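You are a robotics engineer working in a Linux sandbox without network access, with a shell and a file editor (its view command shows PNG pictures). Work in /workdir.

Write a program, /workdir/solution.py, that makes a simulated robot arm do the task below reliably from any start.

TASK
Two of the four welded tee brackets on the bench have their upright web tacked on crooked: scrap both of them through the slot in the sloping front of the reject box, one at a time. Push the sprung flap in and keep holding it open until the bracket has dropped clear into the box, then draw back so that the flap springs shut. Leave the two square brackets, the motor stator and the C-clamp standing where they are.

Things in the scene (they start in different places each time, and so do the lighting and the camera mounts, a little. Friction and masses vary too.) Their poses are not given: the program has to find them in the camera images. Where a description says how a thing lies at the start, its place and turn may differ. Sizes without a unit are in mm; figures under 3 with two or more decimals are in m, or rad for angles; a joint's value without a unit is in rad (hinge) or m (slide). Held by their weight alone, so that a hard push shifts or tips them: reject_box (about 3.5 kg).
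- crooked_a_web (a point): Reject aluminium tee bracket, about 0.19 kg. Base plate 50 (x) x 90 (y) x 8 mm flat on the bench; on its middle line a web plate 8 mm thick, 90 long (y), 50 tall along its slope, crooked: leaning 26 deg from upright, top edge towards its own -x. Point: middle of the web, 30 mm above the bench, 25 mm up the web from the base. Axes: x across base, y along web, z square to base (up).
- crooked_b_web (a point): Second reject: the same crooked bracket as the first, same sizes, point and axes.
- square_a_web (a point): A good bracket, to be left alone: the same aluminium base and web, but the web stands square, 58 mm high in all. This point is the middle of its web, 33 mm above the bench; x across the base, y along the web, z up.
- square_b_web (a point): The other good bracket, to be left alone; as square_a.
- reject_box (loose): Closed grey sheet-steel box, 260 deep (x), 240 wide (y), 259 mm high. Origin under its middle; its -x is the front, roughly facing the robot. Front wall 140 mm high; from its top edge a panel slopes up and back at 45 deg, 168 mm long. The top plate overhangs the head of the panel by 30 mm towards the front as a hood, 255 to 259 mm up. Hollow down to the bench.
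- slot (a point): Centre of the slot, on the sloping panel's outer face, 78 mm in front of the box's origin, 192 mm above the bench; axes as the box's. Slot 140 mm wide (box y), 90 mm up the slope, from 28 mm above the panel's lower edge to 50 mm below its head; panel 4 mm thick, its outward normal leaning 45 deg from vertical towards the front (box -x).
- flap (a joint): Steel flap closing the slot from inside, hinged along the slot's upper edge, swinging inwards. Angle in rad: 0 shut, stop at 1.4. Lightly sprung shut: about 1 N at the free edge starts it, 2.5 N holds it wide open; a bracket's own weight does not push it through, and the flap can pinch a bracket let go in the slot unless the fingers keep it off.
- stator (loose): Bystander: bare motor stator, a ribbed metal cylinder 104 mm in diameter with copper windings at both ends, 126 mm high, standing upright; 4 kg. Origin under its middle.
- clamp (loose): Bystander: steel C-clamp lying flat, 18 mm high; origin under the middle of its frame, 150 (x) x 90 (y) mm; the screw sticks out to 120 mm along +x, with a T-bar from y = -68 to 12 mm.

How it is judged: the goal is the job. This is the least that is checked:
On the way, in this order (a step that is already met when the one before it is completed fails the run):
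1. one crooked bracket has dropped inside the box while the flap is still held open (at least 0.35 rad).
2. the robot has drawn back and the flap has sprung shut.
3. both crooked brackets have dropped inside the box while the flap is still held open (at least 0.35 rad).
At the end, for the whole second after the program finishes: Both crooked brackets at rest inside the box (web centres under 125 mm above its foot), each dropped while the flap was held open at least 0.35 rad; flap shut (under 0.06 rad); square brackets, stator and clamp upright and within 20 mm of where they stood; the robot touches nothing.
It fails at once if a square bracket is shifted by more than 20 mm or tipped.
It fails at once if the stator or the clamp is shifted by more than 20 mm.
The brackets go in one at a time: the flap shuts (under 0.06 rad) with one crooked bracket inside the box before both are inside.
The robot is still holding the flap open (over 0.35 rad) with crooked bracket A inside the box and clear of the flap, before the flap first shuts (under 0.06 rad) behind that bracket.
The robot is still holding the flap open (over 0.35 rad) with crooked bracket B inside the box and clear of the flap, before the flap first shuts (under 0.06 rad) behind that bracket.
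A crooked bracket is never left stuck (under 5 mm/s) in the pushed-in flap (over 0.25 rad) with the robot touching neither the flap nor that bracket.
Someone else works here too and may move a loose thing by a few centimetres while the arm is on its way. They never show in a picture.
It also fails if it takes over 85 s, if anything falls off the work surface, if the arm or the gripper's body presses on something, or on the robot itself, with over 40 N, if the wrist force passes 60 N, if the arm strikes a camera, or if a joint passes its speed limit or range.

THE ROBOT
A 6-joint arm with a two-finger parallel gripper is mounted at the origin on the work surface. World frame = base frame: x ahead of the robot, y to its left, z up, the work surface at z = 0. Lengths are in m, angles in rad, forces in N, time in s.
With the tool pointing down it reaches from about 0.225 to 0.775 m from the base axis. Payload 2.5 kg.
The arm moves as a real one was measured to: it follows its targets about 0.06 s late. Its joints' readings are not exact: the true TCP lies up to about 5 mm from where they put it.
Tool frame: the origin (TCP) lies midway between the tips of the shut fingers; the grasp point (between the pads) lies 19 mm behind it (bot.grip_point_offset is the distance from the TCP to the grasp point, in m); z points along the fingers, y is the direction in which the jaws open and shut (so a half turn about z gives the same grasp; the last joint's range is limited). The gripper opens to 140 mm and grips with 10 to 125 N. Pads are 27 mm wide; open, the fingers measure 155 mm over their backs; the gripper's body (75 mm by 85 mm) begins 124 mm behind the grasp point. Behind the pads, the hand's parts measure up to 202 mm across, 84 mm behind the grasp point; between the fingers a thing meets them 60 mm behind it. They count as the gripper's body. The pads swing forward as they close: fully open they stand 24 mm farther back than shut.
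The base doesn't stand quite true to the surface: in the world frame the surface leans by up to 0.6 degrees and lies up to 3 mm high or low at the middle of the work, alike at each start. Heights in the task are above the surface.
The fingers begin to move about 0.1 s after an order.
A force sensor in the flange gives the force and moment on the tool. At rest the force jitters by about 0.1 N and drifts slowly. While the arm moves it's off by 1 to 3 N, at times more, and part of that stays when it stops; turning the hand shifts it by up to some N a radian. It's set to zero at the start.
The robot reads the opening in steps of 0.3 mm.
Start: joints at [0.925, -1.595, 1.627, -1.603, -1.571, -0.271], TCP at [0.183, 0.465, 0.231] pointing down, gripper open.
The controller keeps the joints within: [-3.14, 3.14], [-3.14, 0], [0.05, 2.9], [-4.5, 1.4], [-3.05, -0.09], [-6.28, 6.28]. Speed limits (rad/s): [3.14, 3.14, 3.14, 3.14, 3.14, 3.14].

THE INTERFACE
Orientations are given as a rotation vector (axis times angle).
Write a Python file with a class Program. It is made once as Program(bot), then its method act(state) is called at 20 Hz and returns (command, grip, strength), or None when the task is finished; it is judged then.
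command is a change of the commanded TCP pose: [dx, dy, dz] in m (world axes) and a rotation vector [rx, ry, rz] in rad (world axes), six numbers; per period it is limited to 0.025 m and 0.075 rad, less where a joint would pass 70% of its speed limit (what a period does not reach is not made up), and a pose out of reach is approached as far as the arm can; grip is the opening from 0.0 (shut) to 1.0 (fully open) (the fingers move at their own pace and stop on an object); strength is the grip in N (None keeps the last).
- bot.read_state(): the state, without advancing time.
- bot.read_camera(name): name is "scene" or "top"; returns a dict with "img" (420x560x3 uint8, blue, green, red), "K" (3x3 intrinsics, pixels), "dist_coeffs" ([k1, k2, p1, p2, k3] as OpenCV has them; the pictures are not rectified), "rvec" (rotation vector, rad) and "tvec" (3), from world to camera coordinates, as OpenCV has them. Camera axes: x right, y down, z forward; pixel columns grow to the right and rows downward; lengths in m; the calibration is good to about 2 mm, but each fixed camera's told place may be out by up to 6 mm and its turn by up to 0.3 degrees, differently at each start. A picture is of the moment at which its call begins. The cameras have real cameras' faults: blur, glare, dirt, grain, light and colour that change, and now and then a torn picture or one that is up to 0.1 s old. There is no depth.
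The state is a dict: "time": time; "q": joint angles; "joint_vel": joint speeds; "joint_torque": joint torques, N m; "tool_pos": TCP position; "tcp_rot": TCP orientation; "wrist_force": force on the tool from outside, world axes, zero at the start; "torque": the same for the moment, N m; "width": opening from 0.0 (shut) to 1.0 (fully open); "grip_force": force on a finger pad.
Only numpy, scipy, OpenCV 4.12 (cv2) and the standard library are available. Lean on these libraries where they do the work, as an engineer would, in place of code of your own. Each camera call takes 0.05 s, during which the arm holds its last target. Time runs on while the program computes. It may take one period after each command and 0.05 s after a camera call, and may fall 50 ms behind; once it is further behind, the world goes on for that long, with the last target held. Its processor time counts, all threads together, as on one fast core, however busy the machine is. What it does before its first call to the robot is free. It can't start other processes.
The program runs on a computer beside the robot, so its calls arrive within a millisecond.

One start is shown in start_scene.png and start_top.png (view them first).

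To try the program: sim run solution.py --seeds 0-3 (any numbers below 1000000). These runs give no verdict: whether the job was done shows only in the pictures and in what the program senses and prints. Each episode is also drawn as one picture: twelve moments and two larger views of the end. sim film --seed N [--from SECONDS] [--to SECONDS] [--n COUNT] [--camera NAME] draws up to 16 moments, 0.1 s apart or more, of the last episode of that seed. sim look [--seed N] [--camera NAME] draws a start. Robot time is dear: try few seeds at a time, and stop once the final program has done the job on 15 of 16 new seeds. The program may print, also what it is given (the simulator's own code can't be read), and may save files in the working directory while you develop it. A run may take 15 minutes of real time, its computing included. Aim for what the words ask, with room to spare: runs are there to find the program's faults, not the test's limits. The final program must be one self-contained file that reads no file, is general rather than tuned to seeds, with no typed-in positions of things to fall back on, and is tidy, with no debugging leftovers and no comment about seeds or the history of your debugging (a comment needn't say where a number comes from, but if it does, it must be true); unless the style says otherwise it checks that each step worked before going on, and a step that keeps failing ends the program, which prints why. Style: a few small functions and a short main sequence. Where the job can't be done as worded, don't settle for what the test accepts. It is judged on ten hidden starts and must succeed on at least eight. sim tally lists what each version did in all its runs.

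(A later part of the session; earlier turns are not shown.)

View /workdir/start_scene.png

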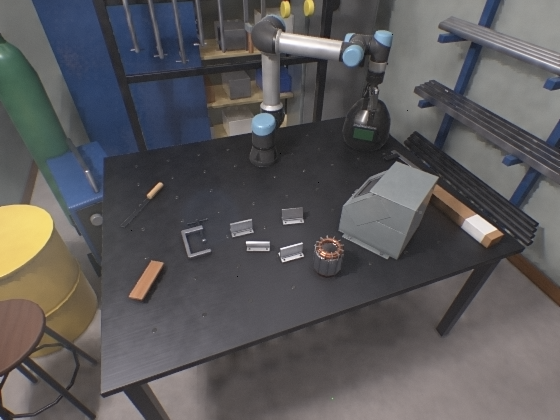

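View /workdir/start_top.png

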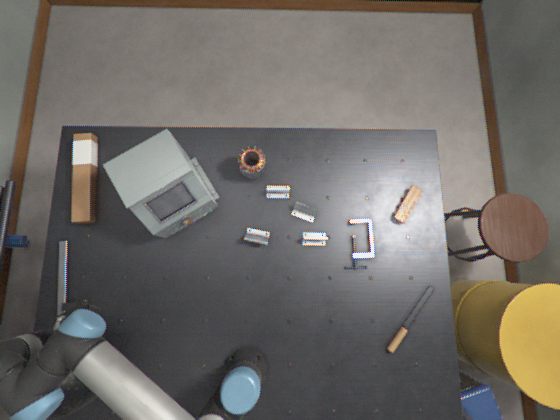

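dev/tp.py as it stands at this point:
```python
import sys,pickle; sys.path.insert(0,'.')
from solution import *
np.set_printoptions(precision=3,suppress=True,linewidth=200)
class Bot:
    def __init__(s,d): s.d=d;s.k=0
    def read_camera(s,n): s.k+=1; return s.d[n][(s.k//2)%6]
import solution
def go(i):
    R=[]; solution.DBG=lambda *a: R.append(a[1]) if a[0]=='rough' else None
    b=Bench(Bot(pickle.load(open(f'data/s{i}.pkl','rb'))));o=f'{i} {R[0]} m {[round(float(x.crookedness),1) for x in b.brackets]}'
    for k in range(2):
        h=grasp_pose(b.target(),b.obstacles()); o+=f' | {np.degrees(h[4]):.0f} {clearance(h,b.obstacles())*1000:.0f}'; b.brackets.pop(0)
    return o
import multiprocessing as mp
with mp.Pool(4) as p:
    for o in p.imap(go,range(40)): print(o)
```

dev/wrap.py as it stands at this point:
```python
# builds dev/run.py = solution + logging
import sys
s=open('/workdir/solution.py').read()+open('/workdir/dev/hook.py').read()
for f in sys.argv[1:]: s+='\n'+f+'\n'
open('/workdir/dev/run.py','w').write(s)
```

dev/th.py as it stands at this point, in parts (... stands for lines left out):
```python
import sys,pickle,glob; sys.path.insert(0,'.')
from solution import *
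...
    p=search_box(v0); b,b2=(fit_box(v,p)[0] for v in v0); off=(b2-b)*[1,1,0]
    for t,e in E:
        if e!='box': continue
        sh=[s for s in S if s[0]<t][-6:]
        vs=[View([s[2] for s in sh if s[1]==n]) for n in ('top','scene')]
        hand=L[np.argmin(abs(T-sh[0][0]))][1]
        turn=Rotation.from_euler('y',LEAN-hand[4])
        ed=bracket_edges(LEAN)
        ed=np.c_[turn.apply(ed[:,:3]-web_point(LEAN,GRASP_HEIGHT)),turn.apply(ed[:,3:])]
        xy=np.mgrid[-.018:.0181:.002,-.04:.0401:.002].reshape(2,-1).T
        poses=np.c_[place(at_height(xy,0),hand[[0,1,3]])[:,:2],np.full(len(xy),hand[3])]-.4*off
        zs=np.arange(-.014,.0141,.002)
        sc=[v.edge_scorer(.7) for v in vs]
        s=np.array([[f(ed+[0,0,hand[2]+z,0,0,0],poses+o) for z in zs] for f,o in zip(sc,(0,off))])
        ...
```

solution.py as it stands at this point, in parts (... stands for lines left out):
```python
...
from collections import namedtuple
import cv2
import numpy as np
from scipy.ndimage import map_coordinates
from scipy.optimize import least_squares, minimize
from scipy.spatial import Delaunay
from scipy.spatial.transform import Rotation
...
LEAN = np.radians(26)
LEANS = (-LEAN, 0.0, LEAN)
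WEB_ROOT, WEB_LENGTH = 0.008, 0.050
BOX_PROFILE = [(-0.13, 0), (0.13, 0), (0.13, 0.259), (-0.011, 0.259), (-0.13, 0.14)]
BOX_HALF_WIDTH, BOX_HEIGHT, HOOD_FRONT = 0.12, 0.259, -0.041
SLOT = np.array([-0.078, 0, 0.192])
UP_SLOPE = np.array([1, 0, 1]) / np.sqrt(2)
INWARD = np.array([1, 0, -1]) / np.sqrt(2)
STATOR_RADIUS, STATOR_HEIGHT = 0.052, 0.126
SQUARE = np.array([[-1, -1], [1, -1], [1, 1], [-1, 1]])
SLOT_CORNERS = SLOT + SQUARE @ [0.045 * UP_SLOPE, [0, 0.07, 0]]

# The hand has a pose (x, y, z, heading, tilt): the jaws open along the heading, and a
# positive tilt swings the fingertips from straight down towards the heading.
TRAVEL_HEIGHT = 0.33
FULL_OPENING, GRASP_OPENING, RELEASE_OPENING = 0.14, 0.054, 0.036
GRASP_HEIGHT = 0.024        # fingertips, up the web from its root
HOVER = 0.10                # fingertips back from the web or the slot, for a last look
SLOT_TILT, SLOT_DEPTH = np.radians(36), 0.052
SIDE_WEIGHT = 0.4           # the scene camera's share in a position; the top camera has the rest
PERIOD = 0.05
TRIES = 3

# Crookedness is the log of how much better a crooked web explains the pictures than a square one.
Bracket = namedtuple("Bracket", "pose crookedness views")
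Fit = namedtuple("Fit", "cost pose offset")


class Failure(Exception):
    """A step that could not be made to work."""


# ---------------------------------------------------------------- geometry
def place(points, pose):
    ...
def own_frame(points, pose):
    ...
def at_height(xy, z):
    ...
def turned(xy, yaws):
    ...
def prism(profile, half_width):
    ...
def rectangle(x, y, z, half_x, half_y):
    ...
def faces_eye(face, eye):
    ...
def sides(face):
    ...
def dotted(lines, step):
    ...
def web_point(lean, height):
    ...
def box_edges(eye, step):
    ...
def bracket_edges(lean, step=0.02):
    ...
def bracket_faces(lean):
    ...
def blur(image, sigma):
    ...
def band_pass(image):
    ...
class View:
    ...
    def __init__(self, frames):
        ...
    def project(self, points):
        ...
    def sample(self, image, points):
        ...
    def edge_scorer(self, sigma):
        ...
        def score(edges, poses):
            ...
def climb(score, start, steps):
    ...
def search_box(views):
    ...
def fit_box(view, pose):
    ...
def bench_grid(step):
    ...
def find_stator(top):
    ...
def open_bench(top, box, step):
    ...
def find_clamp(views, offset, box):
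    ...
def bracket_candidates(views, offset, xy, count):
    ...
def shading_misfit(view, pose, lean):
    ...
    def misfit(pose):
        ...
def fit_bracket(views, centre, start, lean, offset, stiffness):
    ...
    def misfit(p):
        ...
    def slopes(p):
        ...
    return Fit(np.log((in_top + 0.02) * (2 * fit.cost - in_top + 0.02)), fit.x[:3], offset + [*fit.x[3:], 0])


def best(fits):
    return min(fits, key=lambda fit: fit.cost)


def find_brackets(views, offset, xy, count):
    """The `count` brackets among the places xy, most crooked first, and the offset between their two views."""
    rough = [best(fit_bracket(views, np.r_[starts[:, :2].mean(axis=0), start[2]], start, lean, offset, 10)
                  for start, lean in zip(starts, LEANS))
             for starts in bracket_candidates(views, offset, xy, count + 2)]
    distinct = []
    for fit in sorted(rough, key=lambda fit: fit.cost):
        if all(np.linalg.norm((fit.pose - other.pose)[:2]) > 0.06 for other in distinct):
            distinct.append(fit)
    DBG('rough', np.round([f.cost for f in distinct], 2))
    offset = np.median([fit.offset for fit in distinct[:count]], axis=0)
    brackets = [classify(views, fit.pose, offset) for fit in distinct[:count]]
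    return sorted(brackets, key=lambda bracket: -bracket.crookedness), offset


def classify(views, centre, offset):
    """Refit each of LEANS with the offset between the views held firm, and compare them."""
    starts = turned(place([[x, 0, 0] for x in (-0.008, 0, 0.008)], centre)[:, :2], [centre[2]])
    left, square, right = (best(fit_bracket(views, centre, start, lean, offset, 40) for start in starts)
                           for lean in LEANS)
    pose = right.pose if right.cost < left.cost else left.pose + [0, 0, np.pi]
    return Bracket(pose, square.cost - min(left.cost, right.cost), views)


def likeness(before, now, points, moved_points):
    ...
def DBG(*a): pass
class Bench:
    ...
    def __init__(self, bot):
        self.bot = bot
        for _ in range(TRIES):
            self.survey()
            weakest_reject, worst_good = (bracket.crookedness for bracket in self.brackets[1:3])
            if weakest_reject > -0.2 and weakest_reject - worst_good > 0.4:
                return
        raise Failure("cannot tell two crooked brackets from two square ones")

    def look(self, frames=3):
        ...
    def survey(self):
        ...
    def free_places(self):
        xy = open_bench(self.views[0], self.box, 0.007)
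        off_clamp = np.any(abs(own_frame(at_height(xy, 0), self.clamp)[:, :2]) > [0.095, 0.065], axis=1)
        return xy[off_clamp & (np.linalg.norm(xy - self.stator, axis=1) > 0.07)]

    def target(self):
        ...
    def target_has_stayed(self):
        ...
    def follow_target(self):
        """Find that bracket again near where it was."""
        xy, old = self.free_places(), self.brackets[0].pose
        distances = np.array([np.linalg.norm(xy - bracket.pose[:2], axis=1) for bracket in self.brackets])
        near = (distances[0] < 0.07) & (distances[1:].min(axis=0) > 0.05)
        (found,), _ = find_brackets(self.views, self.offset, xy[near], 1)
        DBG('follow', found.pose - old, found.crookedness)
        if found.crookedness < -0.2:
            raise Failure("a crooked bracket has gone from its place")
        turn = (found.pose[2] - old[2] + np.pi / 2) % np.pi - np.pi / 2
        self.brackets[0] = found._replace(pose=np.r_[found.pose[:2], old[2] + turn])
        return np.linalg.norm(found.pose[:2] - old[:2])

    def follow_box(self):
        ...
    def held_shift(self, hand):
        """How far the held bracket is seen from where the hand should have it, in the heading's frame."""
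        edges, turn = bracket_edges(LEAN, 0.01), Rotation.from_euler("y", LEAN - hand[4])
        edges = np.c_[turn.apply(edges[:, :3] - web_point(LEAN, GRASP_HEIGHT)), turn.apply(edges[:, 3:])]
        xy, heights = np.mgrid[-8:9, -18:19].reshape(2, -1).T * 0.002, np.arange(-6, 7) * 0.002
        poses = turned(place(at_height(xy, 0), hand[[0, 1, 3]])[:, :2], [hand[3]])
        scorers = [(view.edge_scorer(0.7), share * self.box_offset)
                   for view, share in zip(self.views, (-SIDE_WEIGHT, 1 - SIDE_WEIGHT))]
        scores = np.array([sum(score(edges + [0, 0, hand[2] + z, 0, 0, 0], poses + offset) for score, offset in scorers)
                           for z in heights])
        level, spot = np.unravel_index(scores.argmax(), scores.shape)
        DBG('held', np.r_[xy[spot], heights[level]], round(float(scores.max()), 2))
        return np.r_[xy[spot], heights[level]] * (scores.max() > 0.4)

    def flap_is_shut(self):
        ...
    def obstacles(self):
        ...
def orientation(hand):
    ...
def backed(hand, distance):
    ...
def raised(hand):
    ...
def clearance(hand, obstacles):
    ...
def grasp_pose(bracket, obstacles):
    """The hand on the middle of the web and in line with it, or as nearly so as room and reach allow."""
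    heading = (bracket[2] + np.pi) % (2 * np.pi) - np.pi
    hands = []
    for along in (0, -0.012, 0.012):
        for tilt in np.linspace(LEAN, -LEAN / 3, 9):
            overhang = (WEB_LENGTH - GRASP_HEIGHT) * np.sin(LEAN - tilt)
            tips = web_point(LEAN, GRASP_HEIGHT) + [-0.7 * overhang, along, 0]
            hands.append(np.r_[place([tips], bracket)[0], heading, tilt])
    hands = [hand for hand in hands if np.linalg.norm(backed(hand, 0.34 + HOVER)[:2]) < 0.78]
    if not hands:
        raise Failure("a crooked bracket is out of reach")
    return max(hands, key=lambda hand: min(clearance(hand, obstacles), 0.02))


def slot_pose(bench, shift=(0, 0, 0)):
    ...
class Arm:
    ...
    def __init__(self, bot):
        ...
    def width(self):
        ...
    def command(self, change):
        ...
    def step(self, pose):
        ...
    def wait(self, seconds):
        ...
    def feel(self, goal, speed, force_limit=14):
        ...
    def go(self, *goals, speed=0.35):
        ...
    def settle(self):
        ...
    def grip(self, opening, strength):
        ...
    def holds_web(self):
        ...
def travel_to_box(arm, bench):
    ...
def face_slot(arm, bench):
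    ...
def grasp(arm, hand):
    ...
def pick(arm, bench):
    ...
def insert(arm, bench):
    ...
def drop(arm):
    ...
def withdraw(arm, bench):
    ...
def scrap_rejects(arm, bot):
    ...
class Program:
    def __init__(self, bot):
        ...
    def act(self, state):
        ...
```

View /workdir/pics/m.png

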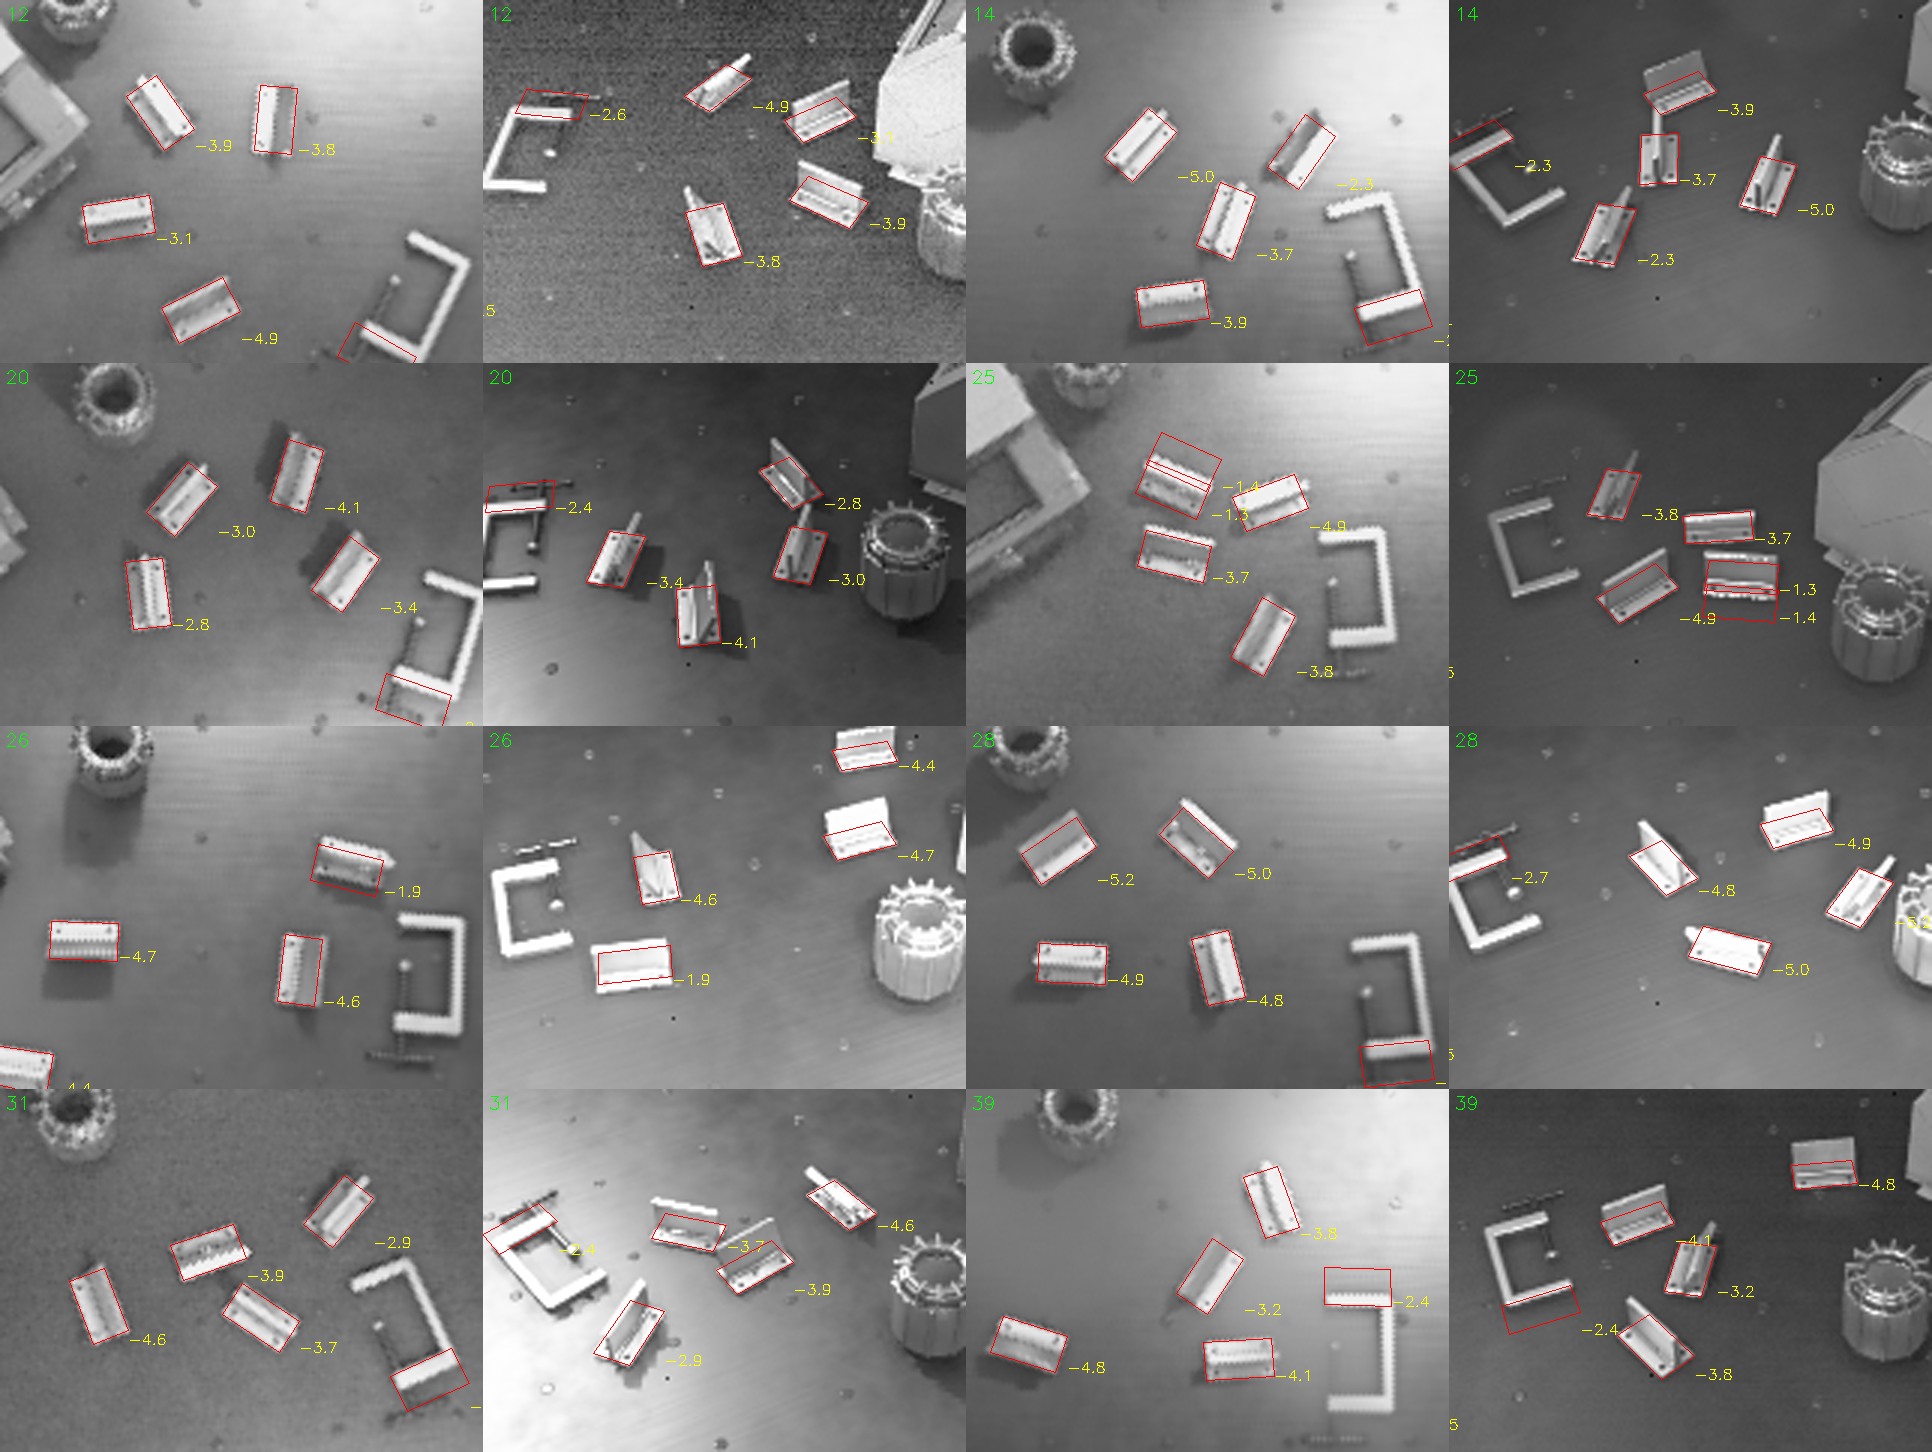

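```bash
cd /workdir; python3 - <<'E'
s=open('solution.py').read()
a=s.index('    rough = [best(fit'); b=s.index('    distinct = []')
s=s[:a]+'''    rough = [best(fit_bracket(views, start, start, lean, offset, 10)
                  for pose, lean in zip(poses, LEANS) for start in across(pose, 0.014))
             for poses in bracket_candidates(views, offset, xy, count + 2)]
'''+s[b:]
s=s.replace('''        if all(np.linalg.norm((fit.pose''','''        allowed = np.linalg.norm(xy - fit.pose[:2], axis=1).min() < 0.007
        if allowed and all(np.linalg.norm((fit.pose''')
s=s.replace('''    offset = np.median([fit.offset for fit in distinct''','''    if len(distinct) < count:
        raise Failure("cannot find the brackets")
    offset = np.median([fit.offset for fit in distinct''')
s=s.replace('''    starts = turned(place([[x, 0, 0] for x in (-0.008, 0, 0.008)], centre)[:, :2], [centre[2]])
''','').replace("for start in starts)\n                           for lean","for start in across(centre, 0.008))\n                           for lean")
s=s.replace('def find_brackets(','''def across(pose, step):
    """Starts for a fit: the pose and a step to either side, as a bracket's long edges are easily confused."""
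    return turned(place([[-step, 0, 0], [0, 0, 0], [step, 0, 0]], pose)[:, :2], [pose[2]])


def find_brackets(''')
s=s.replace("abs(own_frame(at_height(xy, 0), self.clamp)[:, :2]) > [0.095, 0.065]","abs(own_frame(at_height(xy, 0), self.clamp)[:, :2] - [0.015, 0]) > [0.12, 0.072]")
open('solution.py','w').write(s)
E
OMP_NUM_THREADS=1 python3 dev/tp.py;  python3 dev/wrap.py; sim run dev/run.py --seeds 100-103
```

```text
0 [-4.46 -4.33 -4.17 -3.88 -1.63 -0.45] m [1.3, 0.4, -1.7, -2.2] | 26 50 | 26 93
1 [-4.8  -4.04 -3.9  -3.02 -0.75 -0.73] m [2.2, 1.9, -0.6, -2.4] | 9 20 | 26 59
2 [-4.79 -4.38 -4.29 -3.52 -1.57] m [1.8, 1.2, -1.3, -1.9] | 26 75 | 26 57
3 [-5.12 -4.15 -4.   -3.36 -1.49 -0.77] m [2.8, 1.2, -1.6, -1.9] | 26 42 | 26 55
4 [-4.63 -4.16 -3.97 -3.94 -0.85 -0.53] m [2.6, 2.4, -1.2, -2.5] | 13 27 | 4 20
5 [-4.45 -4.18 -4.03 -3.52 -1.05] m [2.3, 2.2, -1.8, -2.3] | 9 71 | 22 32
6 [-4.75 -4.38 -4.18 -4.15 -1.08 -0.53] m [1.8, 1.5, -1.8, -1.8] | 26 32 | 26 85
7 [-4.34 -3.44 -3.11 -2.88 -1.56 -1.07] m [1.1, 1.0, -1.0, -1.9] | 26 20 | 26 36
8 [-5.24 -4.   -3.97 -3.59 -0.53] m [3.2, 1.8, -1.9, -2.2] | 22 20 | -9 21
9 [-4.75 -4.43 -4.22 -4.2  -1.64 -1.44] m [2.7, 1.7, -1.4, -1.9] | 22 22 | 26 34
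10 [-4.47 -4.02 -3.95 -2.92 -1.79 -0.58] m [0.5, 0.2, -1.5, -2.5] | 26 82 | 26 90
11 [-4.35 -4.19 -4.06 -3.89] m [1.7, 0.3, -1.6, -2.1] | -9 18 | 26 102
12 [-4.93 -3.92 -3.8  -3.38 -1.48] m [2.6, 2.3, -0.6, -1.7] | 26 39 | 22 91
13 [-5.51 -5.33 -5.05 -4.03 -1.68 -1.19] m [2.6, 2.6, -1.5, -2.2] | 26 24 | 26 75
14 [-4.98 -3.89 -3.75 -2.26 -1.6  -0.53] m [1.6, 1.2, -1.9, -2.6] | 26 54 | 26 51
15 [-5.07 -5.04 -3.88 -3.47 -1.11] m [1.9, 1.4, -1.5, -2.5] | 9 78 | 17 77
16 [-4.6  -3.89 -3.27 -3.26 -1.63 -0.95] m [2.3, 0.9, -1.4, -1.5] | 0 28 | 26 27
17 [-4.79 -4.28 -4.15 -3.94 -1.59 -1.17] m [2.0, 1.2, -2.1, -2.4] | 26 99 | 26 52
18 [-5.32 -4.66 -4.51 -4.39 -1.61] m [2.6, 2.2, -2.1, -2.6] | 26 53 | -9 18
19 [-3.67 -3.43 -3.29 -3.19 -1.16] m [1.3, 0.7, -0.9, -1.5] | 26 51 | 26 38
20 [-4.11 -3.46 -2.97 -2.7  -1.9 ] m [1.9, 1.6, -0.6, -1.5] | 26 33 | 26 55
21 [-4.4  -4.06 -3.42 -3.29 -1.67 -0.57] m [2.1, 1.1, -1.3, -1.4] | 26 53 | 26 76
22 [-4.04 -4.04 -3.72 -3.64 -1.66 -0.93] m [1.6, 1.5, -0.9, -2.1] | -9 15 | 26 24
23 [-4.71 -4.26 -3.61 -3.5  -0.88 -0.86] m [2.5, 1.4, -1.0, -1.1] | 26 59 | 26 27
24 [-4.94 -4.79 -3.7  -3.64 -0.9 ] m [2.3, 2.3, -1.1, -1.8] | 26 69 | 26 31
25 [-4.84 -3.82 -3.75 -3.42 -1.4 ] m [2.1, 1.4, -0.5, -2.4] | 0 21 | 26 40
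26 [-4.75 -4.6  -4.48 -4.44 -1.65 -1.54] m [2.5, 2.3, -0.7, -1.2] | 26 50 | 26 70
27 [-4.29 -3.87 -3.67 -3.24 -1.85 -1.05] m [2.0, 1.3, -1.4, -1.7] | 26 62 | 26 53
28 [-5.23 -4.97 -4.95 -4.83 -1.72] m [3.4, 3.0, -1.7, -1.8] | -9 12 | 9 103
29 [-5.81 -4.55 -3.92 -3.84 -1.94 -0.88] m [3.3, 1.4, -1.5, -2.2] | 26 34 | 26 41
30 [-5.51 -5.36 -4.09 -3.59 -1.82 -0.71] m [3.1, 2.9, -2.0, -2.2] | 22 26 | 26 69
31 [-4.58 -3.95 -3.68 -2.94 -1.53 -0.95] m [1.9, 1.2, -1.2, -1.4] | 26 27 | 0 9
32 [-4.83 -4.66 -4.64 -3.7  -0.83 -0.48] m [2.3, 2.1, -1.7, -2.6] | 26 70 | 26 24
33 [-5.33 -3.98 -3.91 -3.3  -0.31] m [2.1, 1.4, -1.3, -3.6] | 26 45 | 26 37
34 [-5.11 -4.61 -4.39 -3.91 -1.77 -1.04] m [2.2, 1.7, -2.0, -2.7] | 26 59 | 26 44
35 [-5.03 -4.82 -4.42 -4.09 -1.8  -0.82] m [1.2, 1.2, -2.2, -2.9] | 26 77 | 26 113
36 [-4.14 -3.66 -3.62 -3.34 -0.74] m [1.6, 1.4, -0.9, -1.7] | 26 35 | 26 46
37 [-5.34 -4.56 -4.41 -4.39 -1.78 -0.37] m [3.1, 2.2, -1.1, -1.7] | 26 32 | 26 79
38 [-4.39 -4.32 -3.92 -3.35 -1.58 -1.07] m [2.7, 2.3, -1.3, -2.0] | 26 41 | 26 94
39 [-4.83 -4.11 -3.83 -3.24 -1.63 -0.64] m [1.8, 1.8, -1.3, -1.6] | 26 83 | 26 66
seed 100: ran (51.42 s, 8.12 s of it while the program computed)
  peaks (forces smoothed over 0.04 s; joint_speed as a share of its limit): {'wrist_N': 5.16, 'joint_speed': 0.7}
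  printed:
    5.87 rough [-4.6  -4.56 -4.06 -3.72 -1.25] F [-0.6 -0.1  0.4]
    7.38 survey [(array([ 0.365, -0.258,  2.639]), 2.13), (array([ 0.562, -0.219,  6.013]), 0.19), (array([ 0.647, -0.129,  0.079]), -1.22), (array([ 0.496, -0.017,  0.401]), -1.45)] [0.658 0.141 0.422] [ 0.003  0.016 -0.   ] [0.005 0.012 0.   ] F [-0.3  0.3  0.2]
    7.38 stay [(1.0, array([0., 0.])), (1.0, array([0., 0.]))] F [-0.3  0.3  0.2]
    7.43 grasp [ 0.376 -0.258  0.03   2.639  0.454] 0.06717293953771962 F [-0.6  0.4  0.3]
    12.45 stay [(0.95, array([0., 0.])), (0.76, array([ 0.   , -0.006]))] F [-0.8  4.6  1. ]
    16.80 grasped 0.00548 F [ 0.4  5.6 -0.7]
    22.19 box [(array([ 0.   , -0.   ,  0.001]), 0.59), (array([-0.   , -0.   , -0.004]), 0.61)] F [ 1.4  1.9 -1.1]
    22.32 held [ 0.004  0.004 -0.006] 0.39 F [ 1.2  1.8 -1.2]
    26.97 load 1.6956157278036699 0.035894 F [-1.3  0.2 -2. ]
    27.42 pinch 1.2785997265018523 -0.0 F [-1.3  0.6  3. ]
    30.01 box [(array([0., 0., 0.]), 0.63), (array([-0.001, -0.   , -0.003]), 0.6)] F [ 1.8  1.8 -0. ]
    30.01 flap 0.98 F [ 1.8  1.8 -0. ]
    30.01 stay [(0.98, array([0., 0.])), (0.97, array([0., 0.]))] F [ 1.8  1.8 -0. ]
    30.06 grasp [ 0.554 -0.211  0.03  -0.27   0.454] 0.05944448541522056 F [1.9 1.9 0.2]
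    33.57 stay [(0.76, array([0., 0.])), (0.99, array([0., 0.]))] F [-0.2  0.9  0.6]
    37.87 grasped 0.00548 F [-0.5  0.6 -0.7]
    42.23 box [(array([ 0.   , -0.   ,  0.004]), 0.58), (array([-0.   , -0.   ,  0.002]), 0.61)] F [ 0.8  1.  -0. ]
    42.44 held [ 0.002  0.    -0.004] 0.51 F [ 0.7  1.5 -0.3]
    47.09 load 1.7479957065870622 0.035894 F [-2.5  1.   0.2]
    47.54 pinch 1.3141781612648629 -0.0 F [-1.5  0.4  3.9]
    50.06 box [(array([ 0.,  0., -0.]), 0.63), (array([-0.001, -0.   , -0.004]), 0.6)] F [1.3 1.4 1.3]
    50.06 flap 0.98 F [1.3 1.4 1.3]
    Both crooked brackets are in the box and the flap is shut.
seed 101: ran (51.43 s, 6.03 s of it while the program computed)
  peaks (forces smoothed over 0.04 s; joint_speed as a share of its limit): {'wrist_N': 7.11, 'joint_speed': 0.61}
  printed:
    3.88 rough [-5.32 -5.14 -4.52 -3.66 -1.59 -1.1 ] F [-0.4 -0.3  0.3]
    5.46 survey [(array([ 0.468, -0.183,  2.973]), 2.9), (array([ 0.433, -0.044,  5.018]), 1.94), (array([ 0.61 , -0.141,  3.858]), -1.78), (array([ 0.579, -0.349,  5.688]), -1.83)] [0.693 0.163 0.64 ] [ 0.002 -0.001  0.   ] [ 0.004 -0.     0.   ] F [-0.2 -0.4  0.2]
    5.46 stay [(1.0, array([0., 0.])), (1.0, array([0., 0.]))] F [-0.2 -0.4  0.2]
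    5.51 grasp [ 0.48  -0.185  0.03   2.973  0.454] 0.05050865557605902 F [-0.1 -0.1  0.2]
    10.77 stay [(0.92, array([0., 0.])), (0.79, array([0., 0.]))] F [ 2.8 -5.5 -0.9]
    15.12 grasped 0.00548 F [ 1.9 -5.9 -2. ]
    20.58 box [(array([-0., -0., -0.]), 0.52), (array([ 0.   , -0.   ,  0.002]), 0.72)] F [-1.5 -1.1 -2.5]
    20.71 held [ 0.004  0.008 -0.004] 0.42 F [-1.3 -1.4 -2.1]
    25.41 load 1.724543712734885 0.035894 F [-4.1 -3.2 -3.4]
    25.86 pinch 1.3136810838477686 -0.0 F [-3.5 -3.6  1.7]
    28.45 box [(array([-0., -0., -0.]), 0.53), (array([0.   , 0.   , 0.001]), 0.72)] F [-1.3 -1.7 -1.9]
    28.45 flap 0.89 F [-1.3 -1.7 -1.9]
    28.45 stay [(0.6, array([0., 0.])), (1.0, array([0., 0.]))] F [-1.3 -1.7 -1.9]
    28.50 grasp [ 0.431 -0.034  0.03  -1.266  0.454] 0.11525173776914277 F [-1.4 -1.9 -1.6]
    32.76 stay [(0.99, array([0., 0.])), (1.0, array([0., 0.]))] F [ 2.7 -0.5 -0.7]
    37.11 grasped 0.00548 F [ 3.1  0.  -3.7]
    42.27 box [(array([-0.   , -0.   , -0.002]), 0.52), (array([0., 0., 0.]), 0.72)] F [-1.1 -2.  -2.8]
    42.41 held [ 0.006  0.002 -0.006] 0.42 F [-1.4 -2.  -2.9]
    47.11 load 1.7262696307034275 0.035894 F [-5.1 -3.4 -3.4]
    47.56 pinch 1.3126037822803482 -0.0 F [-4.4 -2.8  1. ]
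    50.12 box [(array([-0., -0., -0.]), 0.53), (array([0.   , 0.   , 0.001]), 0.72)] F [-1.2 -1.7 -1.2]
    50.12 flap 0.89 F [-1.2 -1.7 -1.2]
    Both crooked brackets are in the box and the flap is shut.
seed 102: ran (61.38 s, 9.73 s of it while the program computed)
  peaks (forces smoothed over 0.04 s; joint_speed as a share of its limit): {'wrist_N': 7.89, 'joint_speed': 0.62}; upsets: ['crooked_a was moved 26 mm at 32.1 s']
  printed:
    5.59 rough [-4.76 -4.04 -3.91 -3.71 -1.74 -0.54] F [-0.1 -0.3  0.3]
    7.08 survey [(array([ 0.377, -0.337,  5.123]), 1.09), (array([ 0.661, -0.285, -0.158]), 0.68), (array([ 0.466, -0.038,  4.946]), -1.68), (array([ 0.695, -0.152,  3.811]), -2.26)] [0.612 0.267 0.512] [-0.012 -0.005  0.   ] [-0.009 -0.003  0.   ] F [ 0.2 -0.   0.2]
    7.08 stay [(1.0, array([0., 0.])), (1.0, array([0., 0.]))] F [ 0.2 -0.   0.2]
    7.13 grasp [ 0.369 -0.329  0.03  -1.16   0.454] 0.035716223167100186 F [ 0.3 -0.4  0.3]
    11.80 stay [(0.83, array([0., 0.])), (1.0, array([0., 0.]))] F [ 0.6  0.5 -0.5]
    16.10 grasped 0.00548 F [ 0.8  0.7 -2.6]
    21.12 box [(array([-0.   , -0.   ,  0.001]), 0.55), (array([-0.   ,  0.   ,  0.012]), 0.65)] F [-0.4  0.4 -2.7]
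    21.23 held [ 0.004 -0.002 -0.004] 0.5 F [-0.7  0.2 -2.6]
    25.88 load 1.7142941647034604 0.035894 F [-3.2 -1.  -2.5]
    26.33 pinch 1.3182014518679352 -0.0 F [-3.2 -1.7  1.8]
    29.01 box [(array([ 0.   , -0.   , -0.005]), 0.58), (array([0.   , 0.   , 0.006]), 0.67)] F [ 0.  -0.3 -1.4]
    29.01 flap 0.97 F [ 0.  -0.3 -1.4]
    29.01 stay [(1.0, array([0., 0.])), (1.0, array([0., 0.]))] F [ 0.  -0.3 -1.4]
    29.01 grasp [ 0.647 -0.284  0.03  -0.158  0.454] 0.08513815105049646 F [ 0.  -0.3 -1.4]
    33.08 stay [(0.51, array([-0.024,  0.006])), (0.97, array([-0.024,  0.006]))] F [-0.2  0.3 -0.3]
    37.27 box [(array([ 0.   , -0.   , -0.008]), 0.58), (array([-0.   ,  0.   ,  0.005]), 0.67)] F [ 0.4 -0.5  0.2]
    38.61 rough [-4.04] F [ 0.2 -0.7  0.1]
    39.00 follow [-0.026  0.009  6.273] 0.5639754547090496 F [ 0.1 -0.5  0.1]
    39.00 grasp [ 0.621 -0.276  0.03  -0.168  0.454] 0.08770424470618124 F [ 0.1 -0.5  0.1]
    43.07 stay [(0.67, array([0., 0.])), (1.0, array([0., 0.]))] F [-0.8 -0.7 -0.6]
    47.37 grasped 0.005754 F [ 0.1  0.7 -2.8]
    52.27 box [(array([ 0.   , -0.   , -0.006]), 0.54), (array([-0.   ,  0.   ,  0.005]), 0.66)] F [ 0.2 -0.2 -2.2]
    52.39 held [ 0.004 -0.006  0.002] 0.49 F [ 0.2 -0.1 -2.4]
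    57.09 load 1.6044174662965816 0.035894 F [-2.5 -1.7 -2.6]
    57.54 pinch 1.2268636999942828 -0.0 F [-1.6 -1.3  2.1]
    60.08 box [(array([ 0.   , -0.   , -0.006]), 0.58), (array([-0.   ,  0.   ,  0.005]), 0.67)] F [ 0.1  0.1 -0.8]
    60.08 flap 0.97 F [ 0.1  0.1 -0.8]
    Both crooked brackets are in the box and the flap is shut.
seed 103: ran (52.95 s, 9.2 s of it while the program computed)
  peaks (forces smoothed over 0.04 s; joint_speed as a share of its limit): {'wrist_N': 7.58, 'joint_speed': 0.41}; upsets: ['crooked_a was moved 18 mm at 10.8 s']
  printed:
    5.40 rough [-3.75 -3.39 -2.85 -2.68 -2.03] F [ 0.3  0.  -0.1]
    6.98 survey [(array([ 0.6  , -0.216,  4.557]), 1.33), (array([ 0.52 , -0.285,  0.6  ]), 0.33), (array([ 0.454, -0.034,  0.028]), -0.61), (array([ 0.425, -0.202,  5.134]), -0.97)] [0.574 0.137 0.748] [ 0.003 -0.019  0.   ] [ 0.004 -0.02   0.   ] F [-0.  -0.1  0.3]
    6.98 stay [(1.0, array([0., 0.])), (1.0, array([0., 0.]))] F [-0.  -0.1  0.3]
    7.03 grasp [ 0.603 -0.214  0.03  -1.726  0.454] 0.041580940577408895 F [ 0.1 -0.2 -0. ]
    11.70 stay [(0.89, array([0., 0.])), (0.63, array([0., 0.]))] F [-2.6 -1.3  1.1]
    16.00 grasped 0.005754 F [-1.1 -1.5 -1.3]
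    21.55 box [(array([-0.   ,  0.   , -0.001]), 0.58), (array([-0.001,  0.   ,  0.013]), 0.59)] F [-0.9  2.3 -0.5]
    21.70 held [ 0.008  0.002 -0.004] 0.47 F [-0.9  1.9 -0.6]
    26.40 load 1.7317160176753532 0.035894 F [-4.3  0.4 -0.8]
    26.85 pinch 1.3144199983798899 -0.0 F [-4.1  0.   2.9]
    29.43 box [(array([ 0.001, -0.   , -0.008]), 0.64), (array([-0.001,  0.001,  0.001]), 0.6)] F [-1.   0.8  0.8]
    29.43 flap 0.93 F [-1.   0.8  0.8]
    29.43 stay [(0.96, array([ 0.   , -0.018])), (0.77, array([ 0.   , -0.018]))] F [-1.   0.8  0.8]
    30.64 rough [-3.53] F [-1.1  1.1  1. ]
    31.05 follow [-0.    -0.017  0.   ] 0.5757613436567719 F [-0.9  0.6  0.9]
    31.05 grasp [ 0.512 -0.316  0.03   0.6    0.454] 0.022863188582790496 F [-0.9  0.6  0.9]
    34.82 stay [(0.85, array([0., 0.])), (0.98, array([0., 0.]))] F [-0.6  2.   1.5]
    39.12 grasped 0.00548 F [-1.3  2.  -1.5]
    43.86 box [(array([ 0.001, -0.001, -0.005]), 0.58), (array([-0.  , -0.  ,  0.01]), 0.59)] F [-0.9  0.9 -0.8]
    43.98 held [ 0.01   0.    -0.004] 0.41 F [-0.6  1.1 -1. ]
    48.68 load 1.6941236962156836 0.035894 F [-2.9 -0.4 -0.5]
    49.13 pinch 1.2832070927834138 -0.0 F [-3.6 -0.3  2.9]
    51.65 box [(array([ 0.001, -0.   , -0.006]), 0.63), (array([-0.001,  0.001,  0.001]), 0.6)] F [-1.7  1.5  0.8]
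    51.65 flap 0.93 F [-1.7  1.5  0.8]
    Both crooked brackets are in the box and the flap is shut.
seed 100 drawn, picture: /workdir/pics/film_49_100.png
seed 101 drawn, picture: /workdir/pics/film_49_101.png
seed 102 drawn, picture: /workdir/pics/film_49_102.png
seed 103 drawn, picture: /workdir/pics/film_49_103.png
4 run
```

```bash
cd /workdir; sed -i 's/for f in sorted(glob.glob(.data\/run\*.pkl.)):/for f in sorted(glob.glob("data\/run*.pkl"))[-int(sys.argv[1]):]:/; s/if e!=.box.: continue/if e!="held": continue/; s/\[-6:\]$/[-10:]/; s/ed=bracket_edges(LEAN)/ed=bracket_edges(LEAN,.01)/' dev/th.py; python3 dev/th.py 6
cat > dev/ends.py <<'E'
import cv2,glob,sys,numpy as np,os
o=[]
for s in sys.argv[1:]:
    f=max(glob.glob(f'pics/film_*_{s}.png'),key=os.path.getmtime); im=cv2.imread(f)
    a=im[675:,:600][110:340,70:480]; b=im[675:,600:][100:330,150:540]; r=np.hstack([a,b]).copy(); cv2.putText(r,s,(5,20),0,.7,(0,255,255),2); o.append(r)
if len(o)%2:o.append(o[0]*0)
cv2.imwrite('pics/e.png',np.vstack([np.hstack(o[k:k+2]) for k in range(0,len(o),2)]))
E
python3 dev/ends.py 2 3 100 101 102 103
```

View /workdir/pics/m.png

View /workdir/pics/e.png

```text
[ 4.  4. -4.] u 0.0 d 5.7 [48.2 40.7] second 57 single y [np.float64(0.002), np.float64(-0.02)]
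[ 4. -2. -2.] u 1.4 d 4.2 [47.2 36.9] second 52 single y [np.float64(-0.004), np.float64(-0.024)]
[ 8. 14. -2.] u 4.2 d 7.1 [35.8 40.4] second 58 single y [np.float64(0.012), np.float64(-0.008)]
[10. 16. -8.] u 1.4 d 12.7 [40.8 38.8] second 62 single y [np.float64(0.012), np.float64(0.0)]
[18.  2. 12.] u 21.2 d 4.2 [27.6 12.5] second 26 single y [np.float64(0.002), np.float64(0.006)]
[ 2.  0. -4.] u -1.4 d 4.2 [25.4 26. ] second 29 single y [np.float64(-0.002), np.float64(0.012)]
[ 4.  8. -4.] u 0.0 d 5.7 [17.4 24.9] second 33 single y [np.float64(-0.03), np.float64(-0.012)]
[ 6.  2. -6.] u 0.0 d 8.5 [14.  28.4] second 37 single y [np.float64(-0.03), np.float64(-0.022)]
[ 8.  2. -4.] u 2.8 d 8.5 [37.3 10.2] second 39 single y [np.float64(0.002), np.float64(-0.002)]
[10.  0. -4.] u 4.2 d 9.9 [33.3  7.3] second 31 single y [np.float64(0.0), np.float64(0.01)]
[ 4. -2. -4.] u 0.0 d 5.7 [22.3 27.3] second 41 single y [np.float64(-0.004), np.float64(-0.024)]
[ 4. -6.  2.] u 4.2 d 1.4 [19.2 30.2] second 38 single y [np.float64(-0.04), np.float64(-0.022)]
```

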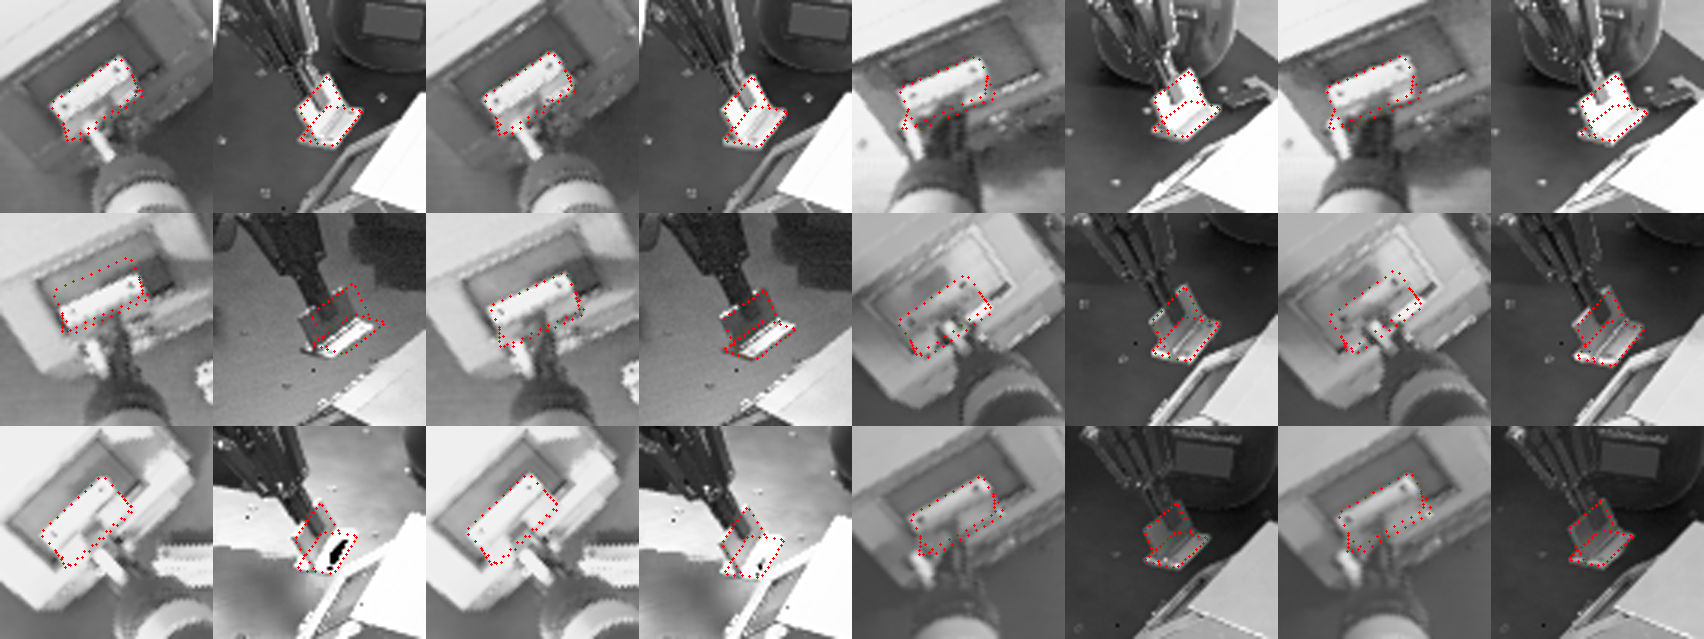

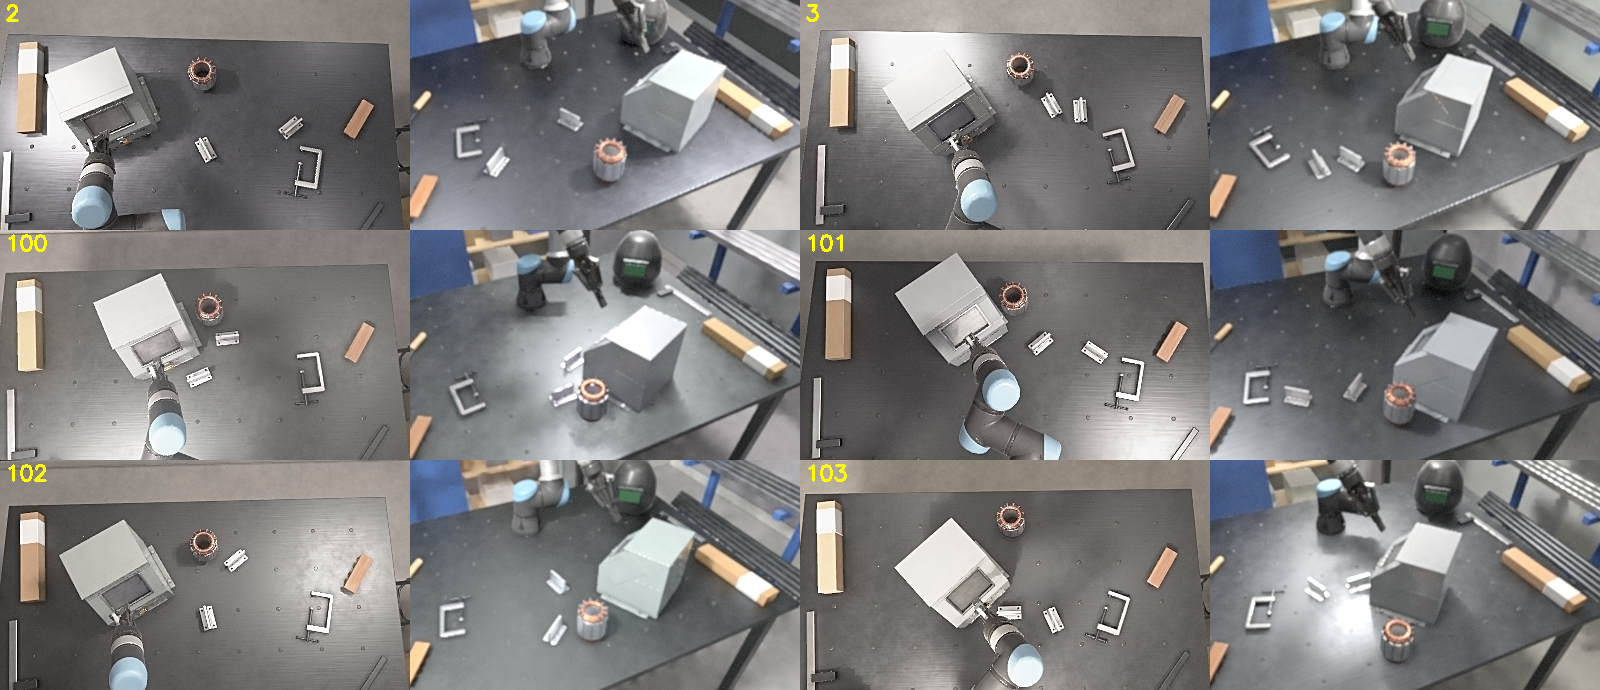

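```bash
cd /workdir; python3 - <<'E'
s=open('solution.py').read()
s=s.replace("GRASP_HEIGHT = 0.024","GRASP_HEIGHT = 0.022").replace("[-0.7 * overhang, along, 0]","[-0.7 * overhang, along, -0.3 * overhang]").replace("scores.max() > 0.4","scores.max() > 0.3")
s=s.replace("weakest_reject > -0.2","weakest_reject > SQUARE_BELOW").replace("found.crookedness < -0.2","found.crookedness < SQUARE_BELOW").replace('crookedness views")\n','crookedness views")\nSQUARE_BELOW = -0.4\n')
open('solution.py','w').write(s)
E
cat > dev/id.py <<'E'
import pickle,numpy as np
class Program:
    def __init__(s,bot):
        t=bot.read_camera('top')['tvec']
        print([i for i in range(40) if np.allclose(pickle.load(open(f'/workdir/data/s{i}.pkl','rb'))['top'][0]['tvec'],t)])
    def act(s,st): return None
E
sim run dev/id.py --seeds 16-19 | grep -E "^seed|\["|paste - -; sim run dev/id.py --seeds 28-31 | grep -E "^seed|\["|paste - -
```

```text
seed 16: ran (1.5 s, 0.15 s of it while the program computed)	    [16]
seed 17: ran (1.48 s, 0.13 s of it while the program computed)	    [17]
seed 18: ran (1.75 s, 0.4 s of it while the program computed)	    [19]
seed 19: ran (1.43 s, 0.08 s of it while the program computed)	    [18]
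seed 28: ran (1.45 s, 0.1 s of it while the program computed)	    [28]
seed 29: ran (1.47 s, 0.12 s of it while the program computed)	    [29]
seed 30: ran (1.47 s, 0.12 s of it while the program computed)	    [30]
seed 31: ran (1.45 s, 0.1 s of it while the program computed)	    [31]
```

```bash
cd /workdir; python3 dev/wrap.py; for s in 18-19 28 31; do sim run dev/run.py --seeds $s | grep -vE " box | rough|pinch|drawn" | sed 's/ F \[.*//; s/array//g'; done; python3 dev/ends.py 18 19 28 31
```

View /workdir/pics/e.png

```text
seed 18: ran (32.51 s, 7.06 s of it while the program computed)
  peaks (forces smoothed over 0.04 s; joint_speed as a share of its limit): {'wrist_N': 5.54, 'joint_speed': 0.48}; upsets: ['crooked_a was moved 35 mm at 13.8 s']
  printed:
    6.74 survey [(([ 0.538, -0.135,  4.526]), 1.27), (([ 0.566, -0.331,  5.986]), 0.65), (([ 0.672, -0.357,  1.89 ]), -0.95), (([ 0.688, -0.152,  0.097]), -1.53)] [0.584 0.231 0.447] [ 0.007  0.001 -0.   ] [0.01  0.001 0.   ]
    6.74 stay [(1.0, ([0., 0.])), (1.0, ([0., 0.]))]
    6.74 grasp [ 0.544 -0.125  0.028 -1.758  0.454] 0.05170149548228791
    11.05 stay [(0.96, ([0., 0.])), (1.0, ([0., 0.]))]
    15.40 grasped 0.005754
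    20.92 held [0.004 0.    0.   ] 0.42
    25.62 load 1.6646880173357204 0.035894
    28.66 flap 0.46
    29.93 flap 0.46
    31.21 flap 0.45
    Stopped: the flap has not sprung shut
seed 19: ran (53.58 s, 7.97 s of it while the program computed)
  peaks (forces smoothed over 0.04 s; joint_speed as a share of its limit): {'wrist_N': 5.76, 'joint_speed': 0.51}
  printed:
    7.34 survey [(([ 0.616, -0.301,  0.953]), 2.62), (([0.449, 0.046, 4.165]), 2.19), (([ 0.477, -0.28 ,  0.244]), -2.11), (([ 0.644, -0.123,  4.171]), -2.56)] [0.55  0.281 0.423] [-0.01  -0.003  0.   ] [-0.007 -0.005  0.   ]
    7.34 stay [(1.0, ([0., 0.])), (1.0, ([0., 0.]))]
    7.42 grasp [ 0.608 -0.311  0.028  0.953  0.454] 0.05353367577222206
    12.44 stay [(0.81, ([0., 0.])), (0.99, ([0., 0.]))]
    16.74 grasped 0.005754
    22.06 held [ 0.002  0.004 -0.002] 0.62
    26.76 load 1.7034850796699175 0.035894
    29.80 flap 0.98
    29.80 stay [(1.0, ([0., 0.])), (1.0, ([0., 0.]))]
    29.85 grasp [ 0.457  0.062  0.023 -2.118 -0.151] 0.017376093296042127
    34.62 stay [(0.5, ([0., 0.])), (1.0, ([0., 0.]))]
    38.77 grasped 0.005754
    44.51 held [ 0.002  0.01  -0.002] 0.63
    49.21 load 1.7059756730304798 0.035894
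    52.27 flap 0.98
2 run
seed 28: ran (52.31 s, 7.56 s of it while the program computed)
  peaks (forces smoothed over 0.04 s; joint_speed as a share of its limit): {'wrist_N': 6.17, 'joint_speed': 0.65}
  printed:
    6.90 survey [(([ 0.634, -0.017,  3.756]), 3.4), (([ 0.647, -0.203,  2.409]), 2.95), (([ 0.481, -0.037, -0.039]), -1.7), (([ 0.479, -0.234,  1.815]), -1.85)] [0.596 0.388 0.414] [0.003 0.001 0.   ] [0.005 0.001 0.   ]
    6.90 stay [(1.0, ([0., 0.])), (1.0, ([0., 0.]))]
    6.98 grasp [ 0.646  0.006  0.023 -2.527 -0.151] 0.011883113973946723
    11.27 stay [(0.48, ([0., 0.])), (1.0, ([0., 0.]))]
    15.42 grasped 0.005754
    21.49 held [ 0.002  0.036 -0.002] 0.68
    26.29 load 1.656596247194102 0.035894
    29.33 flap 0.97
    29.33 stay [(1.0, ([0., 0.])), (1.0, ([0., 0.]))]
    29.33 grasp [ 0.661 -0.213  0.025  2.409  0.151] 0.10243198857980011
    33.69 stay [(0.45, ([0., 0.])), (1.0, ([0., 0.]))]
    37.94 grasped 0.005754
    43.33 held [ 0.     0.018 -0.004] 0.67
    48.02 load 1.7317520921642426 0.035894
    51.01 flap 0.95
1 run
seed 31: ran (55.65 s, 5.9 s of it while the program computed)
  peaks (forces smoothed over 0.04 s; joint_speed as a share of its limit): {'wrist_N': 5.2, 'joint_speed': 0.64}; upsets: ['crooked_a was moved 18 mm at 7.1 s']
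  printed:
    3.80 survey [(([ 0.535, -0.026,  1.818]), 1.81), (([ 0.591, -0.18 ,  0.21 ]), 1.16), (([ 0.494, -0.238,  5.567]), -1.11), (([ 0.627, -0.364,  0.764]), -1.34)] [0.6   0.318 0.594] [-0.016  0.     0.   ] [-0.011 -0.004  0.   ]
    3.80 stay [(1.0, ([0., 0.])), (1.0, ([0., 0.]))]
    3.80 grasp [ 0.533 -0.037  0.028  1.818  0.454] 0.025810422312075778
    8.10 stay [(0.96, ([0.   , 0.018])), (0.94, ([0.   , 0.018]))]
    13.16 follow [ 0.     0.018 -0.005] 2.0761295932461086
    13.16 grasp [ 0.533 -0.019  0.028  1.813  0.454] 0.04052504130725417
    16.86 stay [(0.92, ([0., 0.])), (1.0, ([0., 0.]))]
    21.16 grasped 0.005754
    25.88 held [ 0.004  0.012 -0.006] 0.44
    30.58 load 1.751459066508687 0.035894
    33.68 flap 0.58
    33.68 stay [(1.0, ([0., 0.])), (1.0, ([0., 0.]))]
    33.74 grasp [ 0.566 -0.174  0.024  0.21   0.   ] 0.009572919575738095
    37.62 stay [(0.43, ([0., 0.])), (1.0, ([0., 0.]))]
    41.77 grasped 0.005754
    46.62 held [ 0.004 -0.01  -0.002] 0.53
    51.33 load 1.668661862895533 0.035894
    54.35 flap 0.59
1 run
```

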